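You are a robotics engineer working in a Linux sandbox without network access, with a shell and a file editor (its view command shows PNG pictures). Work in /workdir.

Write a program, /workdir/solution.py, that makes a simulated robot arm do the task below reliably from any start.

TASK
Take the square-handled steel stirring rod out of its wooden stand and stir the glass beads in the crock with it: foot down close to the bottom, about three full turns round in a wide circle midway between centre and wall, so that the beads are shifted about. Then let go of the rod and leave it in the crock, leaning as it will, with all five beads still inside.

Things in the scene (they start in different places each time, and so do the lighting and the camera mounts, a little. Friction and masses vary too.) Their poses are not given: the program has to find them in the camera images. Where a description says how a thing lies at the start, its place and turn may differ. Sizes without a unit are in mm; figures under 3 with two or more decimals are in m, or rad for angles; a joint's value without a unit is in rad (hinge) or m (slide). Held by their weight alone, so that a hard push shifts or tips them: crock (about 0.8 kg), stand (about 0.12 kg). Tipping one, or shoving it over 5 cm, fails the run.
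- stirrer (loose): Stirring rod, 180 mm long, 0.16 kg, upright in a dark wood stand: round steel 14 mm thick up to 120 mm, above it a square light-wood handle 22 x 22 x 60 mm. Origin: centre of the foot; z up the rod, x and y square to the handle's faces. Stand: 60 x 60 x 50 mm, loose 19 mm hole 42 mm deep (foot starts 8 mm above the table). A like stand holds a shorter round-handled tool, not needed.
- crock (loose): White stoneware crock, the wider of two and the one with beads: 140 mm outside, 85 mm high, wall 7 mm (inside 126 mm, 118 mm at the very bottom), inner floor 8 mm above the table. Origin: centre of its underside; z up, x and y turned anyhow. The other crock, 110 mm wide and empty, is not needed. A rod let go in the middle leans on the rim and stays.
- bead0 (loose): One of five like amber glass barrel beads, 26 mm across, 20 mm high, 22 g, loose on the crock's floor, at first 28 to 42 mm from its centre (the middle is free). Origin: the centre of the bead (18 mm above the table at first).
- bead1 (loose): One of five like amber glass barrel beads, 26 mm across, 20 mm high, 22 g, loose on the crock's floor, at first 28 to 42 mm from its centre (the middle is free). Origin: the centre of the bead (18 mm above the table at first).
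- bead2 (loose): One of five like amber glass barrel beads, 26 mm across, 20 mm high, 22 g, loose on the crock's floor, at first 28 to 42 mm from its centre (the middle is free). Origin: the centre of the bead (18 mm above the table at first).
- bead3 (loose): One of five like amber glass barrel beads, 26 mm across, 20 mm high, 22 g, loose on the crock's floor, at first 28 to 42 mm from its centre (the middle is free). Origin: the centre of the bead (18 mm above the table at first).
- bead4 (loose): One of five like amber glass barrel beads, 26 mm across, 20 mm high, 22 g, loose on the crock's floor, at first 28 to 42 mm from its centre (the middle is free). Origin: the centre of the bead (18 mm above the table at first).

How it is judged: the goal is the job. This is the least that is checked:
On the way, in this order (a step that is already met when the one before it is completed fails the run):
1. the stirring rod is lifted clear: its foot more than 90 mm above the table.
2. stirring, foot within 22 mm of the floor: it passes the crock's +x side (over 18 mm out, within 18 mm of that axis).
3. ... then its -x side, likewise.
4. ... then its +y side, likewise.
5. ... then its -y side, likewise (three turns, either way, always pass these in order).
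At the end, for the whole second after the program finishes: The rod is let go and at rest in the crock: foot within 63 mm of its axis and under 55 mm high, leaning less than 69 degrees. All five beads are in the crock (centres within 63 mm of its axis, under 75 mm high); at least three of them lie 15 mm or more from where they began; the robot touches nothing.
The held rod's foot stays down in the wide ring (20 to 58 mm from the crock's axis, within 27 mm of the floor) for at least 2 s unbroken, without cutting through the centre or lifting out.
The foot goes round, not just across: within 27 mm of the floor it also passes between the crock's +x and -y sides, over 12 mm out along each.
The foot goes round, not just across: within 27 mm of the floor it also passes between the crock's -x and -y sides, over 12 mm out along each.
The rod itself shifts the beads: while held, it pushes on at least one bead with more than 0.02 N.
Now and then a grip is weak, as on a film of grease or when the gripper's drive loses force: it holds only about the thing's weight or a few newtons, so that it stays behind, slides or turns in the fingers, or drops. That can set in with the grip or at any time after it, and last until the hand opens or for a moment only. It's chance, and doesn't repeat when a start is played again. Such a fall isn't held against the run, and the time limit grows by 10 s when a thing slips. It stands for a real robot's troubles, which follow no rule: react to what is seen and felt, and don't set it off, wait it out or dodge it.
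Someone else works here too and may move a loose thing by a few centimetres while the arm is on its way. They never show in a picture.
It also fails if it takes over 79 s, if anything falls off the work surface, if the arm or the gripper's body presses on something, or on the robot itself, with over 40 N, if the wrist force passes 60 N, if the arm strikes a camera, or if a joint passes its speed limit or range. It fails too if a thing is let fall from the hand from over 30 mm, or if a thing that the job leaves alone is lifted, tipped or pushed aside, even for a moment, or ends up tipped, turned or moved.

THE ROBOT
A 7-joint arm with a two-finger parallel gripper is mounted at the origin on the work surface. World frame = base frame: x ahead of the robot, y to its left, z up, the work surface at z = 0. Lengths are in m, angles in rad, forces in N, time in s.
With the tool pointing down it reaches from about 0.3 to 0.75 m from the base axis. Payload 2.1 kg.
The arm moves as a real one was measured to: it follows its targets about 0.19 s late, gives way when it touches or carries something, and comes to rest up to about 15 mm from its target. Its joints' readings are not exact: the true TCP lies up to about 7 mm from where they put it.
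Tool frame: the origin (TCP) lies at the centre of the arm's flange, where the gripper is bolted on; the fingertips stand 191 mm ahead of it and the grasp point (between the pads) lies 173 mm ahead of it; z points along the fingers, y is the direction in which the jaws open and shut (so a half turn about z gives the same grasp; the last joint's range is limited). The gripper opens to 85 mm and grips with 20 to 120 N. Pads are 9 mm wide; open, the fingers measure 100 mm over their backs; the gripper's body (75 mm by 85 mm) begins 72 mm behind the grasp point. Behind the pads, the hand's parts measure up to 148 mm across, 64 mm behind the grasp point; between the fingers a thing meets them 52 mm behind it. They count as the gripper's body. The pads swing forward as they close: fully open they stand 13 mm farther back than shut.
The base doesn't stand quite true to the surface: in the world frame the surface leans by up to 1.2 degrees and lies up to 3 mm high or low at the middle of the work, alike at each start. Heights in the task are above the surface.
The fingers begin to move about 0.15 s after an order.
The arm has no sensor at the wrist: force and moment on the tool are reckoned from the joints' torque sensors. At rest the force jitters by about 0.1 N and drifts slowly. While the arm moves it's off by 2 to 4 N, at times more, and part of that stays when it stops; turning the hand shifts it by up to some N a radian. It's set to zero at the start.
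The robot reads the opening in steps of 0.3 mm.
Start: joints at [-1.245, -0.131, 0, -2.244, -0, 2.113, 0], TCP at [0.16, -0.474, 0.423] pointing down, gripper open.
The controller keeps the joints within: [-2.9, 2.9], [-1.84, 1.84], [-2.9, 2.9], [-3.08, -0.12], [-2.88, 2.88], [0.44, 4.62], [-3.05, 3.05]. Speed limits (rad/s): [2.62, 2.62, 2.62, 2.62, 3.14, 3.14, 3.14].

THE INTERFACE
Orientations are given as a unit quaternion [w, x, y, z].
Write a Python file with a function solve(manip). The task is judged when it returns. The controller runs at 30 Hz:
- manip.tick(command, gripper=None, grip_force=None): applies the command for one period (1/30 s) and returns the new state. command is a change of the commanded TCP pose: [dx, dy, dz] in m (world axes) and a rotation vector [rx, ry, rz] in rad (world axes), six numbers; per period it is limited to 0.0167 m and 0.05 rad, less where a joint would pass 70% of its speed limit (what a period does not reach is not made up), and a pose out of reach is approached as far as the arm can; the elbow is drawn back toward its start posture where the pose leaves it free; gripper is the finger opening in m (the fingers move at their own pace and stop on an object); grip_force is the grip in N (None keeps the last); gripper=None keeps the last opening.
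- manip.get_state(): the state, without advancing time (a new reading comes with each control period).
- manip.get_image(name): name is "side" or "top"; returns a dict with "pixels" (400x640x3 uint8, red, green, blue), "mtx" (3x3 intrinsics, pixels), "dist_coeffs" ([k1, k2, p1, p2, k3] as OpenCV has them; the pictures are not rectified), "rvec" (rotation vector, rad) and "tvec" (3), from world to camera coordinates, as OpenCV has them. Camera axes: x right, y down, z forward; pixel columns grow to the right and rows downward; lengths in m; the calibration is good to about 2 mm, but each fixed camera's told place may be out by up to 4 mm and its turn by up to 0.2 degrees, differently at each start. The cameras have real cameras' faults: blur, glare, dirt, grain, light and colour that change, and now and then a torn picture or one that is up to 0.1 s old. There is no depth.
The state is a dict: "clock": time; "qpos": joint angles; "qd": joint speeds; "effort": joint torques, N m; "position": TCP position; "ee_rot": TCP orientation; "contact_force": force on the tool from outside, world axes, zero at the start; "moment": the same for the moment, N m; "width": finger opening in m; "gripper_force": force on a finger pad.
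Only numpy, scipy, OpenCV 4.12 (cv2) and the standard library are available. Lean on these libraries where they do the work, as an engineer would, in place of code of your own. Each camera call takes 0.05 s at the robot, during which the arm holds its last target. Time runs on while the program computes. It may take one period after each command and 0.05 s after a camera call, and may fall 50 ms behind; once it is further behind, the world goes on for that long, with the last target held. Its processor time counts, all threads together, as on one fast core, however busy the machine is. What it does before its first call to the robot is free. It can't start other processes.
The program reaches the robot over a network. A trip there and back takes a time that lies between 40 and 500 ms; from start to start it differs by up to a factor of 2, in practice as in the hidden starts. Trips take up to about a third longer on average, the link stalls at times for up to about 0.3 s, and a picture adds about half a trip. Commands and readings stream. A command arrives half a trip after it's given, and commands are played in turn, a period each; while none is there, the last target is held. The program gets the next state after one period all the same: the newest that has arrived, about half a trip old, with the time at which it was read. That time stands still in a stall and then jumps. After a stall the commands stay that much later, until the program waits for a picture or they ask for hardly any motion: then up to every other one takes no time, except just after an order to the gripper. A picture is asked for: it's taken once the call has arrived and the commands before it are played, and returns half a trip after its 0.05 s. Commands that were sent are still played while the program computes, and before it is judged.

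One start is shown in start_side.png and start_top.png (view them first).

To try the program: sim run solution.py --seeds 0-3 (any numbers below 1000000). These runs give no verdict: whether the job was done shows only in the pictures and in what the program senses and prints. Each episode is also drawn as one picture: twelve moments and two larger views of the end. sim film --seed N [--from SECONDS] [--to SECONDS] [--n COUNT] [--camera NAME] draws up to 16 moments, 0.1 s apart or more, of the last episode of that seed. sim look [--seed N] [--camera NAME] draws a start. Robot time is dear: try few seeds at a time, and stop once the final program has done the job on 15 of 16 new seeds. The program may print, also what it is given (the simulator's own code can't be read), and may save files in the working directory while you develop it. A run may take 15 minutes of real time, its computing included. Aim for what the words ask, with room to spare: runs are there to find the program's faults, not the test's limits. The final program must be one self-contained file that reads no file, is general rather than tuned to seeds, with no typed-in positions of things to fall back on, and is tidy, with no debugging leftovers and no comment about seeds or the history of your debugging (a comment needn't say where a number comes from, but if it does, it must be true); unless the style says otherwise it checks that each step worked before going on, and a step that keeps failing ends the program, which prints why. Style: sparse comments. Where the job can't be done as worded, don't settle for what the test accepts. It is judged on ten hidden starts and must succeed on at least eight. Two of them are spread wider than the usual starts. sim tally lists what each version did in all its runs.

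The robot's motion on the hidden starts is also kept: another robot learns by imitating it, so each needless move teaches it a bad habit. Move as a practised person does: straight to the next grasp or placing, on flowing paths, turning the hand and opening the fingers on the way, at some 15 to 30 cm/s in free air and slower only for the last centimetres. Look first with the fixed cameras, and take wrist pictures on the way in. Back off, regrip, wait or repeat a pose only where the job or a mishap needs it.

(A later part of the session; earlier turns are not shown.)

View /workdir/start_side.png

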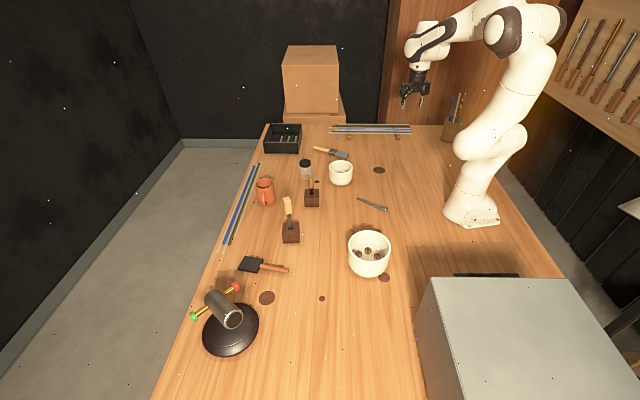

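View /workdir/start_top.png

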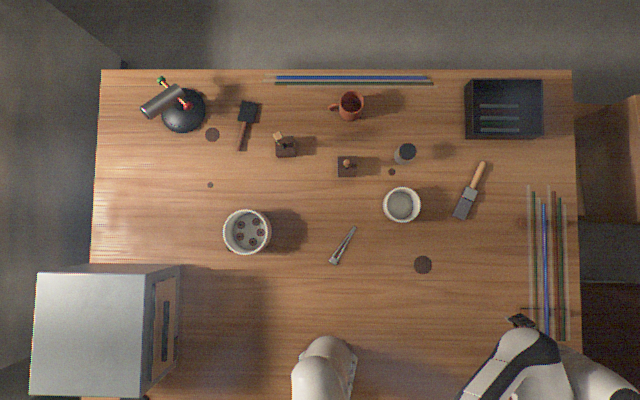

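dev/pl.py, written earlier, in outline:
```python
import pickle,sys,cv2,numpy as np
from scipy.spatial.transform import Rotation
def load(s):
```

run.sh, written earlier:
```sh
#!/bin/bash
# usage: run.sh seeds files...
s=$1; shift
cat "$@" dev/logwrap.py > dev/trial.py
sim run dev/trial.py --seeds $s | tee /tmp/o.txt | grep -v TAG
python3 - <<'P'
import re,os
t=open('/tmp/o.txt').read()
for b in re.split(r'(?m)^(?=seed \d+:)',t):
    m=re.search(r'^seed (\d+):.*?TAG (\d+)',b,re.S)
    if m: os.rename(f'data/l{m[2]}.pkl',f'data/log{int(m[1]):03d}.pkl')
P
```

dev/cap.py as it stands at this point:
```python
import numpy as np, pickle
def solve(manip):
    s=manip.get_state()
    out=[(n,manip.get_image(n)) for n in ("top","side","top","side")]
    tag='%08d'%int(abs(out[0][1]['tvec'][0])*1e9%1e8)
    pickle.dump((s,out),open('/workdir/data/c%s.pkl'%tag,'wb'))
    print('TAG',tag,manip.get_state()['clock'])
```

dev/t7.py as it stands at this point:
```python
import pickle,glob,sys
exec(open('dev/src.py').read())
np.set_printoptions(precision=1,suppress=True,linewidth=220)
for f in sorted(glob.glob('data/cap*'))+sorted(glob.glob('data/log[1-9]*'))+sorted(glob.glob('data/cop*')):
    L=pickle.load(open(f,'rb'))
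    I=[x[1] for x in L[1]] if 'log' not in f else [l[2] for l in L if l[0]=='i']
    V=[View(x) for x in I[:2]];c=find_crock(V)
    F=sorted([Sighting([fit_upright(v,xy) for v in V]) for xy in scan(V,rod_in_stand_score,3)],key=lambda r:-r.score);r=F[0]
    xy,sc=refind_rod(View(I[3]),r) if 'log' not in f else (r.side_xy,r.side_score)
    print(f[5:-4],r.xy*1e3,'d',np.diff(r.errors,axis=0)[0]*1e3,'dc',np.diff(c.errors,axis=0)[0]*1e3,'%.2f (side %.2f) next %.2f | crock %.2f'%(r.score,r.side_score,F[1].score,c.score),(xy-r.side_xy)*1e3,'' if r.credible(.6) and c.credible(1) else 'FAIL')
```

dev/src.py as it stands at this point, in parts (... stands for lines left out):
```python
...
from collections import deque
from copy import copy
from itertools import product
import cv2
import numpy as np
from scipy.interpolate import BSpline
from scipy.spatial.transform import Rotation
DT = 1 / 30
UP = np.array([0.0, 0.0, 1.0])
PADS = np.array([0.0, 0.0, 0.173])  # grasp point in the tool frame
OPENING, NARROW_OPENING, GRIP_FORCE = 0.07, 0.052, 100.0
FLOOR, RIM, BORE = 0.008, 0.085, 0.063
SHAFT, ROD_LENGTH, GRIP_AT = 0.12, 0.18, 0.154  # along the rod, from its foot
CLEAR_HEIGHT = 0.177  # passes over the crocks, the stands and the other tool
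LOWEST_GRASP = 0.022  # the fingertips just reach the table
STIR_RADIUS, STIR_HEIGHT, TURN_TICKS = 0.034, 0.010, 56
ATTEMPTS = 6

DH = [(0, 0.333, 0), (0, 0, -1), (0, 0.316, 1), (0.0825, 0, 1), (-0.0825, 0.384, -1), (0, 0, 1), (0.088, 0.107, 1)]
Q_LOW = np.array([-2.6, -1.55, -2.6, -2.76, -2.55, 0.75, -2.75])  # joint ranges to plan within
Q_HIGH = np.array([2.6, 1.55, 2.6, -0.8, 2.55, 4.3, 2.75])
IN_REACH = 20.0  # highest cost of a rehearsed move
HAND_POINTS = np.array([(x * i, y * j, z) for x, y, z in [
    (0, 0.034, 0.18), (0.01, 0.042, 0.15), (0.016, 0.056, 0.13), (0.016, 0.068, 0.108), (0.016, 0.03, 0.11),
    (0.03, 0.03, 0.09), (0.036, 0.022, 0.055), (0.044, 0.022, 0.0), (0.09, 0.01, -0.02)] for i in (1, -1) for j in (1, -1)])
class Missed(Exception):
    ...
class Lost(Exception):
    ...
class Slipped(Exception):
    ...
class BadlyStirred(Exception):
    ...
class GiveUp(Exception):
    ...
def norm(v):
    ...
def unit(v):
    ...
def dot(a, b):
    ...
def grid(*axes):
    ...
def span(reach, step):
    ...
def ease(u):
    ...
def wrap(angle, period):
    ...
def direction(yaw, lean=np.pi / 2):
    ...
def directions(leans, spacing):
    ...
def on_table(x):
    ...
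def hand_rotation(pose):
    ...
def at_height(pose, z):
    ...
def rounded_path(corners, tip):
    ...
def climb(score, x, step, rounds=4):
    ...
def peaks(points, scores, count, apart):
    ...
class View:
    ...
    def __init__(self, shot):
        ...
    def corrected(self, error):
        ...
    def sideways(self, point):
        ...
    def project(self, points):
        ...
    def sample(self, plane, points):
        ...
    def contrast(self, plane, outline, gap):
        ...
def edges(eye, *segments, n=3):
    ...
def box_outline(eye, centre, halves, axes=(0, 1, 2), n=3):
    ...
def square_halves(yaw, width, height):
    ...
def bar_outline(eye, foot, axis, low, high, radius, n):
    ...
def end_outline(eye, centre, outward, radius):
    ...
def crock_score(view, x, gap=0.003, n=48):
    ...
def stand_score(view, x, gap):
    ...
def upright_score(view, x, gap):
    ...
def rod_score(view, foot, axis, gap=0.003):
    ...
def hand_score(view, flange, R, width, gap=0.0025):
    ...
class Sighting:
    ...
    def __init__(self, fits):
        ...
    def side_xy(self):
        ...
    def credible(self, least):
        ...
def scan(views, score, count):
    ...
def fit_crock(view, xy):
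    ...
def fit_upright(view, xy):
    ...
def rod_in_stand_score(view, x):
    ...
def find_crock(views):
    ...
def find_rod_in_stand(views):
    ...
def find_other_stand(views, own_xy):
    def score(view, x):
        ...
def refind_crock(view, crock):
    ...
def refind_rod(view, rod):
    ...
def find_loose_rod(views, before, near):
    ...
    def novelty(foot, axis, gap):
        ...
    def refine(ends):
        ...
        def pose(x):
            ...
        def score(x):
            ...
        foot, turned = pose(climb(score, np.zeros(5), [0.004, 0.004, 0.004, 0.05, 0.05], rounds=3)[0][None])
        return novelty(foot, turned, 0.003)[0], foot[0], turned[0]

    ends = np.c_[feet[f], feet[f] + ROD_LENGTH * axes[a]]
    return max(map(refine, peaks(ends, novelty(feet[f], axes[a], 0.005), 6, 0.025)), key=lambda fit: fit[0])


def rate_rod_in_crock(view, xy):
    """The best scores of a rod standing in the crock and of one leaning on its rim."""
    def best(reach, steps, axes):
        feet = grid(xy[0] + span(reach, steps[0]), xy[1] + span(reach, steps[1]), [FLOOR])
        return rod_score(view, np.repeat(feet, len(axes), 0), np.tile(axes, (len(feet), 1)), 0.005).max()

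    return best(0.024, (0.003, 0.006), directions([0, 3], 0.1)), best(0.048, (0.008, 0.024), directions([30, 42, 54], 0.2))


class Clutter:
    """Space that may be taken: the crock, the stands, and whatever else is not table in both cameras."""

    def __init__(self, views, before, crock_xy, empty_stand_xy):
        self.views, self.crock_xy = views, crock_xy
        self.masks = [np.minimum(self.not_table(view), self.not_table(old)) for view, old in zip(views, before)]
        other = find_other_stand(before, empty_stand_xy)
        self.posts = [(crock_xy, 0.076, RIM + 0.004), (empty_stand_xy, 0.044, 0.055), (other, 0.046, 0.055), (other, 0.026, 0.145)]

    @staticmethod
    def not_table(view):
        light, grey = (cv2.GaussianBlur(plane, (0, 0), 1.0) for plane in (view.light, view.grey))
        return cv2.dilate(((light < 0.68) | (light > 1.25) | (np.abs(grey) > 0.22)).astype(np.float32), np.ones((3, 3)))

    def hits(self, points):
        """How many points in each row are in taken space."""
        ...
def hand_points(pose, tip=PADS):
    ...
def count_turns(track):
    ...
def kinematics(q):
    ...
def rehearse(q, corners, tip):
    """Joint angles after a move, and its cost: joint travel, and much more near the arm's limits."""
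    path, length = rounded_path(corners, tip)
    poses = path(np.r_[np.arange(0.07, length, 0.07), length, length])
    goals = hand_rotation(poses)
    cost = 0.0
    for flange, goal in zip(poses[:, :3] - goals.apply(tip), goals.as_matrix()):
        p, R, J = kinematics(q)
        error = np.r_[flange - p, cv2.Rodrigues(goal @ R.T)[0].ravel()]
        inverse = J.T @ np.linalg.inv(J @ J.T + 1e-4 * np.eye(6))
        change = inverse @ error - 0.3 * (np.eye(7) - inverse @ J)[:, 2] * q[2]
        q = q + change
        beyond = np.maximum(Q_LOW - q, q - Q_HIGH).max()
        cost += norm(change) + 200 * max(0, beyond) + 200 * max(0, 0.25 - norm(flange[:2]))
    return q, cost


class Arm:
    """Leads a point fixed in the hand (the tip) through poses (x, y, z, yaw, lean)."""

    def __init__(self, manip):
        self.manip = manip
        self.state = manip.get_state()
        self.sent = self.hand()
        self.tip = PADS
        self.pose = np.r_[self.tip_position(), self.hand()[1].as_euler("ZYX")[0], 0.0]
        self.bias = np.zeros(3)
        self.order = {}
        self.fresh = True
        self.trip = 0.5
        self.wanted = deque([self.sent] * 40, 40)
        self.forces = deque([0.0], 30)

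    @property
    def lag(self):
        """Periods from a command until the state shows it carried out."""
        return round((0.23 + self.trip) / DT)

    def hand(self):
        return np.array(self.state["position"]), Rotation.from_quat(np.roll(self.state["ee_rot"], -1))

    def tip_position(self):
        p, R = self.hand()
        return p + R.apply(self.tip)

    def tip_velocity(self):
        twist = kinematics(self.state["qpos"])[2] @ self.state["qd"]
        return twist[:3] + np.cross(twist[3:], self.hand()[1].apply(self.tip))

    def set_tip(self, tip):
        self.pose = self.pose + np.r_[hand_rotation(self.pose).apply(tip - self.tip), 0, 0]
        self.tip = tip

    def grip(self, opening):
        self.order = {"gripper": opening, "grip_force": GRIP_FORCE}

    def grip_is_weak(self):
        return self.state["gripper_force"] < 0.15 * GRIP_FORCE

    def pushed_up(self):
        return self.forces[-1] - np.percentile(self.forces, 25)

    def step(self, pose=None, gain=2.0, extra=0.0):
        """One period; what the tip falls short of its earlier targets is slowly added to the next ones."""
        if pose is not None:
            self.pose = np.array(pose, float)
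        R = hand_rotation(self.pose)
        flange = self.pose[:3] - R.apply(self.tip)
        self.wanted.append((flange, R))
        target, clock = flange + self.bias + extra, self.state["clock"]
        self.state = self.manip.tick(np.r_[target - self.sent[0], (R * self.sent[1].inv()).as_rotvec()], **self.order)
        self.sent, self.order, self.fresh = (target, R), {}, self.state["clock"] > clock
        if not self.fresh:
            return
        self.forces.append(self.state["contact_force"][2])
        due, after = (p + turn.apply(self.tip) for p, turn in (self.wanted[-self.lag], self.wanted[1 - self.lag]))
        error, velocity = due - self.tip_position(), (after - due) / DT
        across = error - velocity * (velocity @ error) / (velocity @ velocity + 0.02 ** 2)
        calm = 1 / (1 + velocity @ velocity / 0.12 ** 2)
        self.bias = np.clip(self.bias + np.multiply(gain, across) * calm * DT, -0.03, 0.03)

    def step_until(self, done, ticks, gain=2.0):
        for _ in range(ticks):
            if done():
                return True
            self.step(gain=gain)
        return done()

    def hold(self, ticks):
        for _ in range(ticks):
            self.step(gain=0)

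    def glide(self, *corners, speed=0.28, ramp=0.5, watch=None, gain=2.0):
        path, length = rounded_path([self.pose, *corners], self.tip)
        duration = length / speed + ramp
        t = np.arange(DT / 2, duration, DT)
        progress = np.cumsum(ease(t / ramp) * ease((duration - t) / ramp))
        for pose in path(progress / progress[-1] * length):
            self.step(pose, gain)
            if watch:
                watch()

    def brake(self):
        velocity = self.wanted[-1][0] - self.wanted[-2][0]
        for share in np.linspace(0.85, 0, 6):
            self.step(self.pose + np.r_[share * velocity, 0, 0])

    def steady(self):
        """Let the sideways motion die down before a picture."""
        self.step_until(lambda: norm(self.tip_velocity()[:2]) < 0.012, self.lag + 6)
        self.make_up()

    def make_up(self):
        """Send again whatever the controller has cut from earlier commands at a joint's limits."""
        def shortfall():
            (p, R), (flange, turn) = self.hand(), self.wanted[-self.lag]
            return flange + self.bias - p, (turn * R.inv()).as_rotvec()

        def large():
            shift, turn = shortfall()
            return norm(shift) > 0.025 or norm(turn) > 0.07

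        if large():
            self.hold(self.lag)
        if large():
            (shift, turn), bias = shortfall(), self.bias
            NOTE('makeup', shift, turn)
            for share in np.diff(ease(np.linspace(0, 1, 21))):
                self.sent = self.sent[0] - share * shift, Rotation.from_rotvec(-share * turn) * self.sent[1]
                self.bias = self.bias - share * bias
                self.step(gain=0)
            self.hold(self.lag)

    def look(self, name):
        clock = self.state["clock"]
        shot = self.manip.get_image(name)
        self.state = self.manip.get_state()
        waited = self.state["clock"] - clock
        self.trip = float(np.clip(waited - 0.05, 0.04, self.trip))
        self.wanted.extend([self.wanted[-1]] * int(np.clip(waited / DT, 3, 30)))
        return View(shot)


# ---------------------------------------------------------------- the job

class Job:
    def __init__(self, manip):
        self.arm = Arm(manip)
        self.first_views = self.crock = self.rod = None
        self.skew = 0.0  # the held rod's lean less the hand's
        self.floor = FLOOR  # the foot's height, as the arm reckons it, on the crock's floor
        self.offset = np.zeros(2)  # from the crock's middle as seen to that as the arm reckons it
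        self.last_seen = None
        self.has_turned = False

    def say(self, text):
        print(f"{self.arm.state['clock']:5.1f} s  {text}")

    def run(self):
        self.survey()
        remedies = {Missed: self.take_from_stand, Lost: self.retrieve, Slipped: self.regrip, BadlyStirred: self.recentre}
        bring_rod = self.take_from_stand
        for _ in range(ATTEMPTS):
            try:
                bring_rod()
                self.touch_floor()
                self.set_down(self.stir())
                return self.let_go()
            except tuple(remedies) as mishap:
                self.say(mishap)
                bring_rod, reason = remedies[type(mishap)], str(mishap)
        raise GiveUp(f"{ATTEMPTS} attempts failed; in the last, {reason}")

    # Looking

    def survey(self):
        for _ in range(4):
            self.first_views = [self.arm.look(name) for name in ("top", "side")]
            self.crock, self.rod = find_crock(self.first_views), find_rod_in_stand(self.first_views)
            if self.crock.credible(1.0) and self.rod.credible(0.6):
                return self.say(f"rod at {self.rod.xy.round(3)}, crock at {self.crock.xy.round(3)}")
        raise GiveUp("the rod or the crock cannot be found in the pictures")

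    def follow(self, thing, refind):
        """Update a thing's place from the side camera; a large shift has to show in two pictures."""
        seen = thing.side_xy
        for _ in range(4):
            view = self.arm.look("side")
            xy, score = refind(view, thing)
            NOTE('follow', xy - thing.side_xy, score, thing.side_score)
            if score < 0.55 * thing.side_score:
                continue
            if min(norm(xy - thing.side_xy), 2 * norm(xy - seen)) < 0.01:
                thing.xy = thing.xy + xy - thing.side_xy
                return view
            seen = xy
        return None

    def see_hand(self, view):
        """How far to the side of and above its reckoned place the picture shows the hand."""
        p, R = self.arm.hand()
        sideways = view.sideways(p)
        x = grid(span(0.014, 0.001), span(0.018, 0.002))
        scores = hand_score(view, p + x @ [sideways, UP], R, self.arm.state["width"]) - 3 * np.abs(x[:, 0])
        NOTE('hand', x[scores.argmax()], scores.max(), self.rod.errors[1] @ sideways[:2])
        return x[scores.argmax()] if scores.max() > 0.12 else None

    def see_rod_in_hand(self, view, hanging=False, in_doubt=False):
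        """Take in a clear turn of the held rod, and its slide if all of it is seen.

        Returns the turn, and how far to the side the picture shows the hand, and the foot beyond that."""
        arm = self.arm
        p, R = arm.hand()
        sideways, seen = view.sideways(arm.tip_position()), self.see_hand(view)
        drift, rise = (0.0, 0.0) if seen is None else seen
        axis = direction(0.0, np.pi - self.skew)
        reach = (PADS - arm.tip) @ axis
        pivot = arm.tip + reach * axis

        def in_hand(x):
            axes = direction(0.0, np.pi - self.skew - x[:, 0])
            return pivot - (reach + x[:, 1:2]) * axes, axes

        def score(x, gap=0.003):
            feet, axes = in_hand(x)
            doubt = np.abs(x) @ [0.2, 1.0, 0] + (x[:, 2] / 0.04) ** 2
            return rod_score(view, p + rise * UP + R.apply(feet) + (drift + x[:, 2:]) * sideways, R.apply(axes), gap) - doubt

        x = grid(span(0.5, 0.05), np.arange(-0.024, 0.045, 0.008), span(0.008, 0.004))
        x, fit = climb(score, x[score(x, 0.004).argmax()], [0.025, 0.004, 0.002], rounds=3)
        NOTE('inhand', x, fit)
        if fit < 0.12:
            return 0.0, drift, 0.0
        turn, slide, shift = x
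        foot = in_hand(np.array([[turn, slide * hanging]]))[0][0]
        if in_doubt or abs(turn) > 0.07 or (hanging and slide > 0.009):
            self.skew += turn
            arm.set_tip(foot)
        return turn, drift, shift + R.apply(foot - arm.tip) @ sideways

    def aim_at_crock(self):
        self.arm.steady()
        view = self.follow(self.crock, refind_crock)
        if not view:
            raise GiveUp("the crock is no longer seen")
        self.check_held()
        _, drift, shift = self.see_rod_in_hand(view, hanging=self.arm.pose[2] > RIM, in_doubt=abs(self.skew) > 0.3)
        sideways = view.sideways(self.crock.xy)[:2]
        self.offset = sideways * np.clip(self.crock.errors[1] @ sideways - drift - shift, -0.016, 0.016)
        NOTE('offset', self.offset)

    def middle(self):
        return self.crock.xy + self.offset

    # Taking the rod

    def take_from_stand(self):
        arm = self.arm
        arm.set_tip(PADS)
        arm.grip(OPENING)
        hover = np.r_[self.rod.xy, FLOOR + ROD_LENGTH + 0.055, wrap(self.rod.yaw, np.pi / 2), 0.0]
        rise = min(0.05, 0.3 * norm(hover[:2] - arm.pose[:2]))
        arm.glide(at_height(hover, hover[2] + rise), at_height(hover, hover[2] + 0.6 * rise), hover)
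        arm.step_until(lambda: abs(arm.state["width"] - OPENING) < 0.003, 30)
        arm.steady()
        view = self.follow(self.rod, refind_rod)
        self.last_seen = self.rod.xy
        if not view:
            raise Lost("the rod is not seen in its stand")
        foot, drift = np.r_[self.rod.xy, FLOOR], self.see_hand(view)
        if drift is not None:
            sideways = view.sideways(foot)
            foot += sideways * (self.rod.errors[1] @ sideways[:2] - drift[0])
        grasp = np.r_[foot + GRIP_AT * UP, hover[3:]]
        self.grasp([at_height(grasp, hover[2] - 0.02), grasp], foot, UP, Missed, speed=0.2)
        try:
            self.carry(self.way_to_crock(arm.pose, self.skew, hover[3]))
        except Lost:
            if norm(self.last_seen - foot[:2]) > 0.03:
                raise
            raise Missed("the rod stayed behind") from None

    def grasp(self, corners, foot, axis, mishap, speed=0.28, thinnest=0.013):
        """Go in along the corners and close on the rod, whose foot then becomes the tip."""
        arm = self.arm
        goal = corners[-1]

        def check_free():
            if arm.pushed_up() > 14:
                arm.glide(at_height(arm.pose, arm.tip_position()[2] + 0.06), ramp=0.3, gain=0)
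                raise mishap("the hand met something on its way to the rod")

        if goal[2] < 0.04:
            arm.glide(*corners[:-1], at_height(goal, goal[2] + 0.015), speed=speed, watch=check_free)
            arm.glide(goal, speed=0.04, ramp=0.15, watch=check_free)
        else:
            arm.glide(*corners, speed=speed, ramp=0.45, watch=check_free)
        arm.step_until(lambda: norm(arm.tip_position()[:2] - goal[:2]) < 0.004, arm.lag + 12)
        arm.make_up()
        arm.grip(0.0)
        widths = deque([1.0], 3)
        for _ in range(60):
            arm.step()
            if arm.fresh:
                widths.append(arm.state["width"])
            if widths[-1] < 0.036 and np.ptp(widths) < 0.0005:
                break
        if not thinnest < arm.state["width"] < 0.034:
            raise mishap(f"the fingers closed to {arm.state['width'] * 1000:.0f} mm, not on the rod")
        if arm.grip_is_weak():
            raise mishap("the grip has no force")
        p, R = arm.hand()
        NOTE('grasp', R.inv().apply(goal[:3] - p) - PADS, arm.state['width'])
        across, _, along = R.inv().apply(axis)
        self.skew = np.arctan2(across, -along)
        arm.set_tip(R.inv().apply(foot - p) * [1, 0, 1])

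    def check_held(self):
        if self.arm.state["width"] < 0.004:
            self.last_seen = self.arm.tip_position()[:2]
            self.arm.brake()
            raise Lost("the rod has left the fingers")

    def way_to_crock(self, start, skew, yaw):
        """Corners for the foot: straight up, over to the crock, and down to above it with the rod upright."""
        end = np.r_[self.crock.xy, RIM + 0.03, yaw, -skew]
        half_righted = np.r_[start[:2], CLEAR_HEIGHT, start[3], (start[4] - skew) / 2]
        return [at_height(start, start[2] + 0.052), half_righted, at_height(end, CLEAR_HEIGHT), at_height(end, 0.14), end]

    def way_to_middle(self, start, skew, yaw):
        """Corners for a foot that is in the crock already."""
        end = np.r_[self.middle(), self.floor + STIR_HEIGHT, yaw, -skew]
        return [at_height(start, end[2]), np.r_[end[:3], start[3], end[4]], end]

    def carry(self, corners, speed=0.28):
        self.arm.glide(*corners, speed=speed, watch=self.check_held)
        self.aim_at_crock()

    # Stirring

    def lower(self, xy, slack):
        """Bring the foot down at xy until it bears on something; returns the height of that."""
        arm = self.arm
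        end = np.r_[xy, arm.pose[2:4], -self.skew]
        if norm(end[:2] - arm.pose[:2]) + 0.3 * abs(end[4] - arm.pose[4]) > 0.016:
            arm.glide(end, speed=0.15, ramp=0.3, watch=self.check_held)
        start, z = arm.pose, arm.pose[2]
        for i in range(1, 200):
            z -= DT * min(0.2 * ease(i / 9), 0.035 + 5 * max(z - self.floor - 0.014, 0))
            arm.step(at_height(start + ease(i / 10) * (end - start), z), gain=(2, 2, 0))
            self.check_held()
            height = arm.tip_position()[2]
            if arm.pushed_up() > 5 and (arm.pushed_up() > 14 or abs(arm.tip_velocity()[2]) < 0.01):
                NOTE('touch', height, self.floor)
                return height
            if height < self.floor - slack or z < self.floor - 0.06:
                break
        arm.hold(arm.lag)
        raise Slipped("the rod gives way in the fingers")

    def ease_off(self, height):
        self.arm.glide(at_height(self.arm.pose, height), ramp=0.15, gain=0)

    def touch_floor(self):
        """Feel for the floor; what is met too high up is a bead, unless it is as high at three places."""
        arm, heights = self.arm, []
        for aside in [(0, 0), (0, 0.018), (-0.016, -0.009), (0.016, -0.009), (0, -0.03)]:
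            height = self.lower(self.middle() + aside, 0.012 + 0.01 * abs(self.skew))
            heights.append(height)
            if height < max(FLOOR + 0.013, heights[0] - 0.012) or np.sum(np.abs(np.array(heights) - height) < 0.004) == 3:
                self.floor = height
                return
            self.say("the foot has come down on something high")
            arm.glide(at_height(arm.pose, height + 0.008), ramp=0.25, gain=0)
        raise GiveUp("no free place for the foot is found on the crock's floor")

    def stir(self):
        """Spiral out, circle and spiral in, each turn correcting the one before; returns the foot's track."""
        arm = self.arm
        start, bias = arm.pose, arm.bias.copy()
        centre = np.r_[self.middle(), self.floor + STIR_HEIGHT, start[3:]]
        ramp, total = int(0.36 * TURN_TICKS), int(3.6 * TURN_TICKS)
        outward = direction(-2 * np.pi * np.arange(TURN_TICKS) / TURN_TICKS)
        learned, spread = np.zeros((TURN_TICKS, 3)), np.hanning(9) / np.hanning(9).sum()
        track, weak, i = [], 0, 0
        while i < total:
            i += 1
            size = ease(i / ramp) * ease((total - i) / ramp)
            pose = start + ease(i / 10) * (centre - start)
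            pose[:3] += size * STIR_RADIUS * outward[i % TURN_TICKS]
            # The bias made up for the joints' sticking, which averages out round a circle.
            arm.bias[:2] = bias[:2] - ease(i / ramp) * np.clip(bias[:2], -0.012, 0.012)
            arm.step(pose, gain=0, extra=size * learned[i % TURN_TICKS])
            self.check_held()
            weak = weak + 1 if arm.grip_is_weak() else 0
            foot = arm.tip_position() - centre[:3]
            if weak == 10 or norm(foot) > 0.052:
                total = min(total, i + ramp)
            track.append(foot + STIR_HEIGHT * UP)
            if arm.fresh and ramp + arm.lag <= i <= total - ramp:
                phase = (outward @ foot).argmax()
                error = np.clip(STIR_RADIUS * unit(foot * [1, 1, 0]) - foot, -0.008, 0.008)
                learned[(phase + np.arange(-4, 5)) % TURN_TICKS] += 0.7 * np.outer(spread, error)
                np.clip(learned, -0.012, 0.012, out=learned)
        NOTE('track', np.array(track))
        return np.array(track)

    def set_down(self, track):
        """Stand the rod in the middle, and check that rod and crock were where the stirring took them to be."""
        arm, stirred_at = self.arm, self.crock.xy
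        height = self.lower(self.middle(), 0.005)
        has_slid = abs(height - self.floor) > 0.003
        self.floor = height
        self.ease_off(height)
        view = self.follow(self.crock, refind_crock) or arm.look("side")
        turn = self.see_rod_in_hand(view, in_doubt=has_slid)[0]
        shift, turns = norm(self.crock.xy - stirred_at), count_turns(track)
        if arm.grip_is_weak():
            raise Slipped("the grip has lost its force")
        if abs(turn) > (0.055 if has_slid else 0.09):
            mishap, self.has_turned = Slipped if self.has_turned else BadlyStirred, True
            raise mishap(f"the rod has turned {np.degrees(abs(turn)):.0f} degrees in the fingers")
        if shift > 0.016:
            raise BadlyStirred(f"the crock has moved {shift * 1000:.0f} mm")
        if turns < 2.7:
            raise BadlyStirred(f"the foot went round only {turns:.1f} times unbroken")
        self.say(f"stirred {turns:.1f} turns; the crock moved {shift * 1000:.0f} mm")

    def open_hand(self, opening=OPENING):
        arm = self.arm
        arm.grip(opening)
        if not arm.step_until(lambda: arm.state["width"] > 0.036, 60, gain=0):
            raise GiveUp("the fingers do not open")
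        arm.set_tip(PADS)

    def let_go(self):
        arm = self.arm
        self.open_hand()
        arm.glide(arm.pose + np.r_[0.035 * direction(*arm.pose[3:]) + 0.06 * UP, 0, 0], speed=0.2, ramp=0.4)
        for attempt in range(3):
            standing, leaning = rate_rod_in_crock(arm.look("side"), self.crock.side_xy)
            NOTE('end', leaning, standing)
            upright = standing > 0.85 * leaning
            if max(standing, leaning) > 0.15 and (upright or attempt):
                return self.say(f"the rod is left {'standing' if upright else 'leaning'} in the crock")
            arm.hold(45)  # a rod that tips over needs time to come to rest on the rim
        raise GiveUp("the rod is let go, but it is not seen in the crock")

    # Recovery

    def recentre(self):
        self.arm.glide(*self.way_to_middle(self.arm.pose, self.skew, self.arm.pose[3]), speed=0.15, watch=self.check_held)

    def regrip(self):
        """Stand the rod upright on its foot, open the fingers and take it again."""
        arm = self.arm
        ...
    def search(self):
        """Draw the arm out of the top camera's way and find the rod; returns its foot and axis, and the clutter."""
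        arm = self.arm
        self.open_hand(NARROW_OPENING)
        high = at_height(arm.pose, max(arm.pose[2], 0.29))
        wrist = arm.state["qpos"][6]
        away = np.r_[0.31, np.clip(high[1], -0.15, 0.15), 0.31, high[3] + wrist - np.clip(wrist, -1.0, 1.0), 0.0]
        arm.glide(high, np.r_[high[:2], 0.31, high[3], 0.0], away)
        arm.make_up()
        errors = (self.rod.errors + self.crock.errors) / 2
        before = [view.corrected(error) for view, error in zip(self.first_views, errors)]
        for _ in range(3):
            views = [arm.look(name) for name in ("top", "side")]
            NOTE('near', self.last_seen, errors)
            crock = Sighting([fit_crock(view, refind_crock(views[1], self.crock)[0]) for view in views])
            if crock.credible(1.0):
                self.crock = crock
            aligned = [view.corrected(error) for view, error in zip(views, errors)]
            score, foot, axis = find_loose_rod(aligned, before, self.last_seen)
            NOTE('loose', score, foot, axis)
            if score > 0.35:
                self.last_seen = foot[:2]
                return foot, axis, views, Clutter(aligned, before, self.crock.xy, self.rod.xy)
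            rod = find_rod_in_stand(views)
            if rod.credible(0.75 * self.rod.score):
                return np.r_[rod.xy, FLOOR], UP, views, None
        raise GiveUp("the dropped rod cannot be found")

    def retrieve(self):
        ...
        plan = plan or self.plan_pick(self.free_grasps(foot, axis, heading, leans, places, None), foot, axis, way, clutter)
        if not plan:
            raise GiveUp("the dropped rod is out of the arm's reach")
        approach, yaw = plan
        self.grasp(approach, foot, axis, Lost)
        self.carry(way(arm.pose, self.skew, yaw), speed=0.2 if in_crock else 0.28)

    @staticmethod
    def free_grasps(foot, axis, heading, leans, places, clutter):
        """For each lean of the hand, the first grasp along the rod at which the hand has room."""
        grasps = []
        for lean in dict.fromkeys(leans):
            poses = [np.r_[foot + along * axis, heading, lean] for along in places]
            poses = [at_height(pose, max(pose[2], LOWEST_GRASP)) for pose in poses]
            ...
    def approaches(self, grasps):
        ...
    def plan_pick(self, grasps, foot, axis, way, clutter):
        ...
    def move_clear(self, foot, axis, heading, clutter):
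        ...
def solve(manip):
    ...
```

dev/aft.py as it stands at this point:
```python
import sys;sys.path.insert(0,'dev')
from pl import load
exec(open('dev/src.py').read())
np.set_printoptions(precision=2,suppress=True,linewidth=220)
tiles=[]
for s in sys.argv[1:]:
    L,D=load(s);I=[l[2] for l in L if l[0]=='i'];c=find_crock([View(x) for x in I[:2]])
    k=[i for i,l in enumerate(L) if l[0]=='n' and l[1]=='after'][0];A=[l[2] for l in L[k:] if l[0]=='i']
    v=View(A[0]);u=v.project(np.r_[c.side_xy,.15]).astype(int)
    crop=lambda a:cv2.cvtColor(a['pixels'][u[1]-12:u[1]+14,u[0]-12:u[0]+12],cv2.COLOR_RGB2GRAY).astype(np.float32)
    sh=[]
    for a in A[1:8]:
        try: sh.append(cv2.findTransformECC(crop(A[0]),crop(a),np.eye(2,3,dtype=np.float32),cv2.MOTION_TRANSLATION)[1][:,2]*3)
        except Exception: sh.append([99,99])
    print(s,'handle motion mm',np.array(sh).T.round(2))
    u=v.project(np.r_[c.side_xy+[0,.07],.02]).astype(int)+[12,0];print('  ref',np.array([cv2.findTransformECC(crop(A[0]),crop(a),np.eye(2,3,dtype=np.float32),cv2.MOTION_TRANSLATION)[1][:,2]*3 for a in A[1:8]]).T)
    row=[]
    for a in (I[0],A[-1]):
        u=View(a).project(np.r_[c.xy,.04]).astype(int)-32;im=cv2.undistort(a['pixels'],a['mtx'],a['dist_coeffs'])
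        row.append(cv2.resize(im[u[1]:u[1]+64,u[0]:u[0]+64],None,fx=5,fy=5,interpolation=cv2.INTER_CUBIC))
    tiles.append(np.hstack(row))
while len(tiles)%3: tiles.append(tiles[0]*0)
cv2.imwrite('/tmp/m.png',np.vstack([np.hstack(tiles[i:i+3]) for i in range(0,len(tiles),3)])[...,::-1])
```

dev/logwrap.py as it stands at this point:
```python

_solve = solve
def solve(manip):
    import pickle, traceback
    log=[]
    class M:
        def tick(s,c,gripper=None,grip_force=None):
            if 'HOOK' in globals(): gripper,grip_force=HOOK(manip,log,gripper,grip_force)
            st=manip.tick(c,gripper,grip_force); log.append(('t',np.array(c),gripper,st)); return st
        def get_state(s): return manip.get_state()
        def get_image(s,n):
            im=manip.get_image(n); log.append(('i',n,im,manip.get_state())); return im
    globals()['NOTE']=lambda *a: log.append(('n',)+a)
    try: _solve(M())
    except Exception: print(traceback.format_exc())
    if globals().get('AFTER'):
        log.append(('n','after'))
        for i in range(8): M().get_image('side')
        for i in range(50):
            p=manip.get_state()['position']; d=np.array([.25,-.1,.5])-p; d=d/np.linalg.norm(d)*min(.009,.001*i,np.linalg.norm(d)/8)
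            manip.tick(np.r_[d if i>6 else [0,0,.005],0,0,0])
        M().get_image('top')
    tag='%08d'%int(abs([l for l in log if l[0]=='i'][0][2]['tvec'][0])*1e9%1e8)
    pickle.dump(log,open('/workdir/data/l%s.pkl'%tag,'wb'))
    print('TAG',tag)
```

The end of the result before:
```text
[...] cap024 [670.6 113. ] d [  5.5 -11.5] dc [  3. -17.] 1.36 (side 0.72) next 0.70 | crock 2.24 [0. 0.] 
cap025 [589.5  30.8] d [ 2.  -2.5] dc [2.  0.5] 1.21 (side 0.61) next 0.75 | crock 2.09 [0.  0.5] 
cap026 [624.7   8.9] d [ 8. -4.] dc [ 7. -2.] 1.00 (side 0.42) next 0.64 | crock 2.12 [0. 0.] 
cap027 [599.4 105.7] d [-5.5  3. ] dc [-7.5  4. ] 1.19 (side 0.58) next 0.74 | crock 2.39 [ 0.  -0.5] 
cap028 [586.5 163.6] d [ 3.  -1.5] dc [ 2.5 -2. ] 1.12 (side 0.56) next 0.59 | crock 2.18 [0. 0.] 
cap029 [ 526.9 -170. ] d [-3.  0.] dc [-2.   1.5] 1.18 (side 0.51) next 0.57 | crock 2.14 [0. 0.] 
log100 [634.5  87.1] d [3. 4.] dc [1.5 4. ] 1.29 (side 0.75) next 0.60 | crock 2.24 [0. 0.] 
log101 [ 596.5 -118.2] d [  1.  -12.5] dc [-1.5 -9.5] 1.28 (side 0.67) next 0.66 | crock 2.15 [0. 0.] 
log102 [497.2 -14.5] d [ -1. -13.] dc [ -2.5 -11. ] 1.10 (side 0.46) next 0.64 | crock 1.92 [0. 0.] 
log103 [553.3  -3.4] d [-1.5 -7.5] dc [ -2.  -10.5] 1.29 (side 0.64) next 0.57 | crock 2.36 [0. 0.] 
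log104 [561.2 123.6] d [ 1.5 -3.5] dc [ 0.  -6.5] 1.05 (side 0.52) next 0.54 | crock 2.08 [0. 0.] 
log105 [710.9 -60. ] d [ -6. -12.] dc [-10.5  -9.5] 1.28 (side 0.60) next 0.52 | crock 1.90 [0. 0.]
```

```bash
cd /workdir; cat > dev/cap2.py <<'E'
import numpy as np, pickle
def solve(manip):
    out=[(n,manip.get_image(n)) for n in ("top","side")]
    tag='%08d'%int(abs(out[0][1]['tvec'][0])*1e9%1e8)
    pickle.dump((None,out+out),open('/workdir/data/c%s.pkl'%tag,'wb'))
    print('TAG',tag)
E
sim run dev/cap2.py --seeds 200-269 > /tmp/o.txt; python3 - <<'E'
import re,os
t=open('/tmp/o.txt').read()
for s,tag in re.findall(r'seed (\d+):.*?TAG (\d+)',t,re.S): os.rename(f'data/c{tag}.pkl',f'data/cop{s}.pkl')
s=open('dev/src.py').read()
def rep(a,b,n=1):
    global s
    assert s.count(a)==n,a
    s=s.replace(a,b)
def between(a,b,new):
    global s
    i=s.index(a);j=s.index(b,i);s=s[:i]+new+s[j:]
between("    def let_go","    # Recovery",'''    def let_go(self):
        """Tip the rod towards a free part of the rim, since left upright it goes on rocking, and draw back."""
        arm = self.arm
        heading = direction(arm.pose[3])[:2]
        handles = self.crock.xy + np.outer([-0.11, 0.11], heading)
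        room = np.minimum(norm(handles - self.other_stand), 0.09)
        side = np.sign(self.skew) if abs(self.skew) > 0.3 else (-1, 1)[room.argmax()]
        arm.glide(arm.pose + [0, 0, 0, 0, side * RELEASE_LEAN], speed=0.25, ramp=0.35, gain=0)
        self.open_hand()
        arm.glide(arm.pose + np.r_[0.035 * direction(*arm.pose[3:]) + 0.055 * UP, 0, 0], speed=0.2, ramp=0.4)
        self.say("released")
        view = arm.look("side")
        score, foot, axis = find_rod_in_crock(view, self.crock.side_xy)
        NOTE('end', score, np.degrees(np.arccos(axis[2])))

''')
between("def rate_rod_in_crock","class Clutter",'''def find_rod_in_crock(view, xy):
    """Score, foot and axis of the rod that best fits in the crock, as the side camera sees it."""
    feet = grid(xy[0] + span(0.048, 0.008), xy[1] + span(0.048, 0.024), [FLOOR])
    axes = directions([0, 30, 39, 47, 55], 0.17)
    feet, axes = np.repeat(feet, len(axes), 0), np.tile(axes, (len(feet), 1))
    scores = rod_score(view, feet, axes, 0.005)
    return scores.max(), feet[scores.argmax()], axes[scores.argmax()]


''')
rep("ATTEMPTS = 6","RELEASE_LEAN = 0.25\nATTEMPTS = 6")
rep("self.first_views = self.crock = self.rod = None","self.first_views = self.crock = self.rod = self.other_stand = None")
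rep("                return self.say(f\"rod at","                self.other_stand = find_other_stand(self.first_views, self.rod.xy)\n                return self.say(f\"rod at")
rep("crock_xy, empty_stand_xy):","crock_xy, empty_stand, other_stand):")
between("        other = find_other_stand(before","\n    @staticmethod",'''        self.posts = [(crock_xy, 0.076, RIM + 0.004), (empty_stand, 0.044, 0.055),
                      (other_stand, 0.046, 0.055), (other_stand, 0.026, 0.145)]
''')
rep("self.crock.xy, self.rod.xy)","self.crock.xy, self.rod.xy, self.other_stand)")
open('dev/src.py','w').write(s)
E
OMP_NUM_THREADS=1 python3 dev/t7.py | grep cop
```

```bash
cd /workdir; sed -i 's/for i in range(8): M().get_image/for i in range(20): M().get_image/' dev/logwrap.py; dev/run.sh 102-104 dev/src.py dev/after.py | grep -v -e printed -e drawn
cat > dev/aft.py <<'E'
import sys;sys.path.insert(0,'dev')
from pl import load
exec(open('dev/src.py').read())
np.set_printoptions(precision=1,suppress=True,linewidth=220)
tiles=[]
for s in sys.argv[1:]:
    L,D=load(s);I=[l[2] for l in L if l[0]=='i'];c=find_crock([View(x) for x in I[:2]])
    k=[i for i,l in enumerate(L) if l[0]=='n' and l[1]=='after'][0];A=[l[2] for l in L[k:] if l[0]=='i'];top=A.pop()
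    A=[[l[2] for l in L[:k] if l[0]=='i'][-1]]+A
    v=View(A[-1]);sc,foot,axis=find_rod_in_crock(v,c.side_xy);u=v.project(foot+.15*axis).astype(int)
    crop=lambda a:cv2.cvtColor(a['pixels'][u[1]-13:u[1]+13,u[0]-13:u[0]+13],cv2.COLOR_RGB2GRAY).astype(np.float32)
    sh=[]
    for a in A[:-1]:
        try: sh.append(cv2.findTransformECC(crop(A[-1]),crop(a),np.eye(2,3,dtype=np.float32),cv2.MOTION_TRANSLATION)[1][:,2]*3)
        except Exception: sh.append([99,99])
    print(s,'%.2f'%sc,'handle motion mm\n',np.array(sh).T)
    row=[]
    for a in (I[0],top,A[-1]):
        u=View(a).project(np.r_[c.xy,.06]).astype(int)-45;im=cv2.undistort(a['pixels'],a['mtx'],a['dist_coeffs'])
        row.append(cv2.resize(im[u[1]:u[1]+90,u[0]:u[0]+90],None,fx=3.5,fy=3.5,interpolation=cv2.INTER_CUBIC))
    tiles.append(np.hstack(row))
while len(tiles)%2: tiles.append(tiles[0]*0)
cv2.imwrite('/tmp/a.png',np.vstack([np.hstack(tiles[i:i+2]) for i in range(0,len(tiles),2)])[...,::-1])
E
python3 dev/aft.py 102 103 104
```

View /tmp/a.png

```text
cop200 [554.9 -11.1] d [3. 8.] dc [4.  6.5] 1.38 (side 0.67) next 0.70 | crock 2.35 [0. 0.] 
cop201 [632.7  29.8] d [ 3.5 -1. ] dc [ 1.  -0.5] 1.07 (side 0.45) next 0.67 | crock 2.05 [0. 0.] 
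cop202 [560.   23.2] d [ 1. -1.] dc [0.5 1.5] 1.36 (side 0.71) next 0.64 | crock 2.26 [0. 0.] 
cop203 [649.8 204.6] d [-0.5 -8. ] dc [ 0. -6.] 1.24 (side 0.60) next 0.71 | crock 2.24 [0. 0.] 
cop204 [681.8  53.7] d [-1.5  1. ] dc [-2.5  1.5] 1.44 (side 0.70) next 0.65 | crock 2.01 [0. 0.] 
cop205 [471.8  51.8] d [-0.5  1.5] dc [-0.5 -0.5] 1.24 (side 0.56) next 0.46 | crock 2.23 [0. 0.] 
cop206 [576.6  -0. ] d [-1.5 -8. ] dc [-2.5 -5. ] 1.02 (side 0.40) next 0.69 | crock 2.11 [0. 0.] 
cop207 [ 699.1 -111.7] d [ 7.5 -2.5] dc [6.  1.5] 1.22 (side 0.64) next 0.60 | crock 1.84 [0. 0.] 
cop208 [621.2   1.3] d [ 3.5 -5. ] dc [ 4. -3.] 1.25 (side 0.61) next 0.63 | crock 2.35 [0. 0.] 
cop209 [632.9 -43.1] d [ 1. -7.] dc [ -1. -13.] 1.01 (side 0.48) next 0.69 | crock 1.95 [ 0. -1.] 
cop210 [664.3 -93.4] d [ 4.5 -5. ] dc [ 1.5 -3. ] 1.18 (side 0.60) next 0.55 | crock 2.06 [0. 0.] 
cop211 [678.2 -33.6] d [ 3. -5.] dc [ 2. -1.] 1.13 (side 0.61) next 0.48 | crock 1.87 [0. 0.] 
cop212 [542.3 124.1] d [0.5 4. ] dc [2.5 4. ] 1.35 (side 0.70) next 0.84 | crock 2.26 [0. 0.] 
cop213 [633.4  58.6] d [ -1. -10.] dc [ -3.  -13.5] 1.08 (side 0.59) next 0.60 | crock 2.24 [0. 0.] 
cop214 [536.7  41.6] d [4.  0.5] dc [4.5 2. ] 1.11 (side 0.51) next 0.66 | crock 2.27 [0. 0.] 
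cop215 [625.9  -6.5] d [5.5 0. ] dc [3.5 1. ] 1.26 (side 0.65) next 0.71 | crock 2.25 [0. 0.] 
cop216 [539.6  87.7] d [-1. -8.] dc [ 0.5 -7.5] 1.16 (side 0.55) next 0.55 | crock 2.29 [0. 0.] 
cop217 [678.  -16.1] d [  0.  -14.5] dc [ -2.5 -11. ] 1.17 (side 0.55) next 0.62 | crock 2.13 [0. 0.] 
cop218 [547.6 -39. ] d [-5.5 -2.5] dc [-7.5  0. ] 1.21 (side 0.56) next 0.64 | crock 2.17 [0. 1.] 
cop219 [ 677.  -162.2] d [ 1.5 -8.5] dc [-2.5 -6. ] 1.16 (side 0.66) next 0.78 | crock 2.02 [0. 0.] 
cop220 [ 613.7 -115.8] d [ -1.5 -13. ] dc [ -3. -10.] 1.34 (side 0.70) next 0.76 | crock 2.42 [0. 0.] 
cop221 [511.4 148.2] d [3. 1.] dc [ 4.5 -0.5] 1.07 (side 0.52) next 0.68 | crock 2.23 [0. 0.] 
cop222 [684.8 -36.7] d [ 2.5 -2.5] dc [-0.5 -4. ] 1.23 (side 0.64) next 0.68 | crock 2.29 [0. 0.] 
cop223 [ 694.4 -147.4] d [ 1.5 -9. ] dc [ 1.5 -6. ] 1.26 (side 0.68) next 0.70 | crock 2.24 [0.  0.5] 
cop224 [522.2  96.7] d [-5. -5.] dc [-6. -7.] 1.13 (side 0.49) next 0.77 | crock 2.31 [0. 0.] 
cop225 [505.7  60.9] d [-2. -3.] dc [-0.5 -3.5] 1.28 (side 0.57) next 0.60 | crock 2.34 [0. 0.] 
cop226 [476.  126.2] d [-6.5 -1.5] dc [-5.5  1. ] 1.26 (side 0.60) next 0.63 | crock 2.43 [0. 0.] 
cop227 [635.2 -71.6] d [  2.  -10.5] dc [ -5.  -12.5] 1.02 (side 0.42) next 0.62 | crock 2.08 [0. 0.] 
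cop228 [664.4 181.3] d [-3.  -2.5] dc [-2.5 -4. ] 1.03 (side 0.54) next 0.66 | crock 1.98 [0. 0.] 
cop229 [694.1 -97.4] d [  2.  -12.5] dc [ 0.5 -4. ] 1.25 (side 0.66) next 0.54 | crock 2.28 [0. 0.] 
cop230 [534.7 167.2] d [-6.5  2.5] dc [-7.   3.5] 1.08 (side 0.54) next 0.78 | crock 2.23 [0. 0.] 
cop231 [624.   65.7] d [ 0. -3.] dc [-2.5 -4.5] 1.21 (side 0.62) next 0.58 | crock 2.28 [0. 1.] 
cop232 [612.8 -37.9] d [ 3. -9.] dc [ 0. -8.] 1.14 (side 0.54) next 0.66 | crock 2.18 [0. 0.] 
cop233 [625.8 -71.1] d [ 2.5 -9.5] dc [ 0. -8.] 1.25 (side 0.64) next 0.56 | crock 2.26 [ 0.  -0.5] 
cop234 [620.3 -34.2] d [-1.5 -5. ] dc [-2.  -2.5] 1.27 (side 0.61) next 0.81 | crock 2.49 [0. 0.] 
cop235 [570.3  25.4] d [-3. -3.] dc [-4.  -5.5] 1.14 (side 0.52) next 0.57 | crock 1.98 [0. 0.] 
cop236 [720.3  12.7] d [ 5.5 -9.5] dc [  3.5 -16.5] 1.28 (side 0.71) next 0.80 | crock 2.07 [0. 0.] 
cop237 [608.4 -17.4] d [  4.  -10.5] dc [-1.  -8.5] 1.16 (side 0.56) next 0.60 | crock 2.17 [0. 0.] 
cop238 [595.4 -83.4] d [5.5 2. ] dc [4.5 3.5] 1.09 (side 0.56) next 0.68 | crock 2.05 [0. 0.] 
cop239 [485.3   0.9] d [1.5 6.5] dc [-1.  3.] 1.17 (side 0.60) next 0.55 | crock 1.92 [0. 0.] 
cop240 [ 519.5 -102.1] d [-1.5  3. ] dc [1.  2.5] 1.16 (side 0.48) next 0.60 | crock 2.13 [ 0. -1.] 
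cop241 [ 680.1 -171.5] d [ 1.  -6.5] dc [-2. -1.] 1.33 (side 0.76) next 0.67 | crock 2.10 [0. 0.] 
cop242 [ 633.8 -168.9] d [  1.5 -10.5] dc [-0.5 -8.5] 1.26 (side 0.65) next 0.76 | crock 2.12 [0. 0.] 
cop243 [ 667.  -179.1] d [ 10.5 -17.5] dc [ 10.  -14.5] 1.25 (side 0.77) next 0.67 | crock 2.16 [0. 0.] 
cop244 [551.8 -87.3] d [ 0.5 -1. ] dc [-3.   4.5] 1.09 (side 0.55) next 0.60 | crock 2.00 [0. 0.] 
cop245 [ 605.3 -116.2] d [ -1.5 -12.5] dc [ -4.  -11.5] 1.19 (side 0.56) next 0.62 | crock 2.19 [0. 1.] 
cop246 [649.5 -28.6] d [ -2. -12.] dc [-3.5 -9. ] 1.22 (side 0.61) next 0.66 | crock 2.34 [0. 0.] 
cop247 [709.8   7.7] d [ 0.5 -5. ] dc [-0.5 -1.5] 0.97 (side 0.54) next 0.53 | crock 2.18 [0. 1.] 
cop248 [ 539.5 -173.8] d [  1.  -13.5] dc [-0.5 -4.5] 1.12 (side 0.57) next 0.51 | crock 1.85 [0. 0.] 
cop249 [616.8  -3.3] d [10.5 -7. ] dc [ 7.5 -9.5] 1.13 (side 0.56) next 0.66 | crock 1.97 [0. 0.] 
cop250 [656.2 148.8] d [-0.5 -2. ] dc [ 0.  -2.5] 1.03 (side 0.58) next 0.69 | crock 2.36 [0. 0.] 
cop251 [561.   76.8] d [0. 2.] dc [-2.   0.5] 1.14 (side 0.66) next 0.67 | crock 2.16 [0. 0.] 
cop252 [714.6  21.7] d [ 5. -9.] dc [ 1. -5.] 1.14 (side 0.53) next 0.54 | crock 2.06 [0. 0.] 
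cop253 [699.4 -48.8] d [ 5.  -7.5] dc [ 0.5 -3. ] 1.31 (side 0.64) next 0.58 | crock 2.14 [0. 0.] 
cop254 [524.  -11.6] d [-8.5 -9. ] dc [ -8. -13.] 1.22 (side 0.48) next 0.64 | crock 1.85 [0. 0.] 
cop255 [687.3  59.9] d [0.5 3. ] dc [1. 2.] 1.04 (side 0.54) next 0.62 | crock 2.23 [0. 0.] 
cop256 [705.8  32.3] d [-6.  -2.5] dc [-8.5 -2.5] 1.36 (side 0.71) next 0.69 | crock 2.06 [0. 0.] 
cop257 [572.3 -38.8] d [  4.5 -10.5] dc [  3.  -10.5] 1.29 (side 0.65) next 0.59 | crock 2.33 [0. 0.] 
cop258 [ 595.8 -167.4] d [ 5. -6.] dc [ 5.  -1.5] 1.27 (side 0.61) next 0.51 | crock 2.37 [0. 0.] 
cop259 [615.9 -51.9] d [10.   0.5] dc [4.5 0. ] 1.14 (side 0.48) next 0.62 | crock 2.13 [0. 0.] 
cop260 [613.3 181.8] d [ -0.5 -10.5] dc [-1.5 -9.5] 1.15 (side 0.48) next 0.75 | crock 2.20 [0. 0.] 
cop261 [ 663.2 -187.8] d [  4. -13.] dc [ 1. -7.] 1.28 (side 0.67) next 0.63 | crock 2.20 [0. 0.] 
cop262 [531.2   2. ] d [ 0.5 -6.5] dc [ 2. -8.] 1.06 (side 0.45) next 0.64 | crock 2.04 [0. 1.] 
cop263 [524.5  27.1] d [-1.  -8.5] dc [-1.  -7.5] 1.29 (side 0.62) next 0.75 | crock 2.12 [0. 0.] 
cop264 [594.9 -88.3] d [ 3.  -5.5] dc [ 2.  -0.5] 1.32 (side 0.64) next 0.58 | crock 2.22 [0. 0.] 
cop265 [689.2 196.6] d [-0.5  1.5] dc [-1.5  1. ] 1.03 (side 0.61) next 0.70 | crock 2.25 [0. 0.] 
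cop266 [ 634.4 -165.1] d [-3. -7.] dc [-3.  -3.5] 1.38 (side 0.72) next 0.64 | crock 2.38 [0. 0.] 
cop267 [510.6 -64.7] d [-3. -9.] dc [-3.  -8.5] 1.14 (side 0.56) next 0.64 | crock 2.04 [0. 0.] 
cop268 [597.1  59.5] d [ 3.5 -1.5] dc [ 1.5 -4. ] 1.16 (side 0.64) next 0.59 | crock 2.21 [0. 0.] 
cop269 [584.1 -20.2] d [4. 1.] dc [ 3.5 -2.5] 1.12 (side 0.57) next 0.77 | crock 2.01 [0. 0.]
```

```text
seed 102: ran (24.29 s, 0.23 s of it while the program computed)
  peaks (forces smoothed over 0.04 s; joint_speed as a share of its limit): {'wrist_N': 6.68, 'joint_speed': 0.33}
      0.2 s  rod at [ 0.497 -0.015], crock at [0.491 0.271]
     16.9 s  stirred 3.2 turns; the crock moved 3 mm
     18.8 s  released
seed 103: ran (25.57 s, 0.21 s of it while the program computed)
  peaks (forces smoothed over 0.04 s; joint_speed as a share of its limit): {'wrist_N': 7.29, 'joint_speed': 0.38}
      0.3 s  rod at [ 0.553 -0.003], crock at [ 0.411 -0.249]
     17.3 s  stirred 3.1 turns; the crock moved 7 mm
     19.2 s  released
seed 104: ran (25.79 s, 0.22 s of it while the program computed)
  peaks (forces smoothed over 0.04 s; joint_speed as a share of its limit): {'wrist_N': 6.53, 'joint_speed': 0.36}
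      0.3 s  rod at [0.561 0.124], crock at [0.454 0.227]
     17.3 s  stirred 3.2 turns; the crock moved 6 mm
     19.1 s  released
3 run
102 0.46 handle motion mm
 [[ 0.1 -0.   0.2  0.2 -0.1  0.1  0.  -0.  -0.   0.1  0.2  0.1  0.   0.2  0.1  0.2  0.1  0.1  0.2 -0. ]
 [ 0.1  0.1  0.3  0.2  0.2  0.   0.  -0.2 -0.2 -0.   0.1 -0.  -0.2  0.1  0.1  0.2  0.1  0.1  0.2 -0.2]]
103 0.62 handle motion mm
 [[ 0.1  0.1 -0.1 -0.1  0.   0.1 -0.  -0.   0.   0.   0.   0.1  0.1  0.   0.  -0.1 -0.1  0.   0.  -0.1]
 [-0.   0.   0.  -0.  -0.   0.1  0.  -0.1  0.1  0.1  0.   0.  -0.   0.   0.1 -0.1 -0.1  0.1  0.  -0. ]]
104 0.48 handle motion mm
 [[ 0.1  0.2  0.1 -0.  -0.1  0.2  0.1 -0.1  0.2  0.  -0.1 99.  -0.   0.  -0.   0.2 -0.1  0.1  0.1  0.1]
 [-0.1  0.  -0.  -0.1  0.   0.  -0.   0.1 -0.1 -0.1 -0.2 99.  -0.1 -0.   0.2 -0.  -0.1 -0.1  0.  -0. ]]
```

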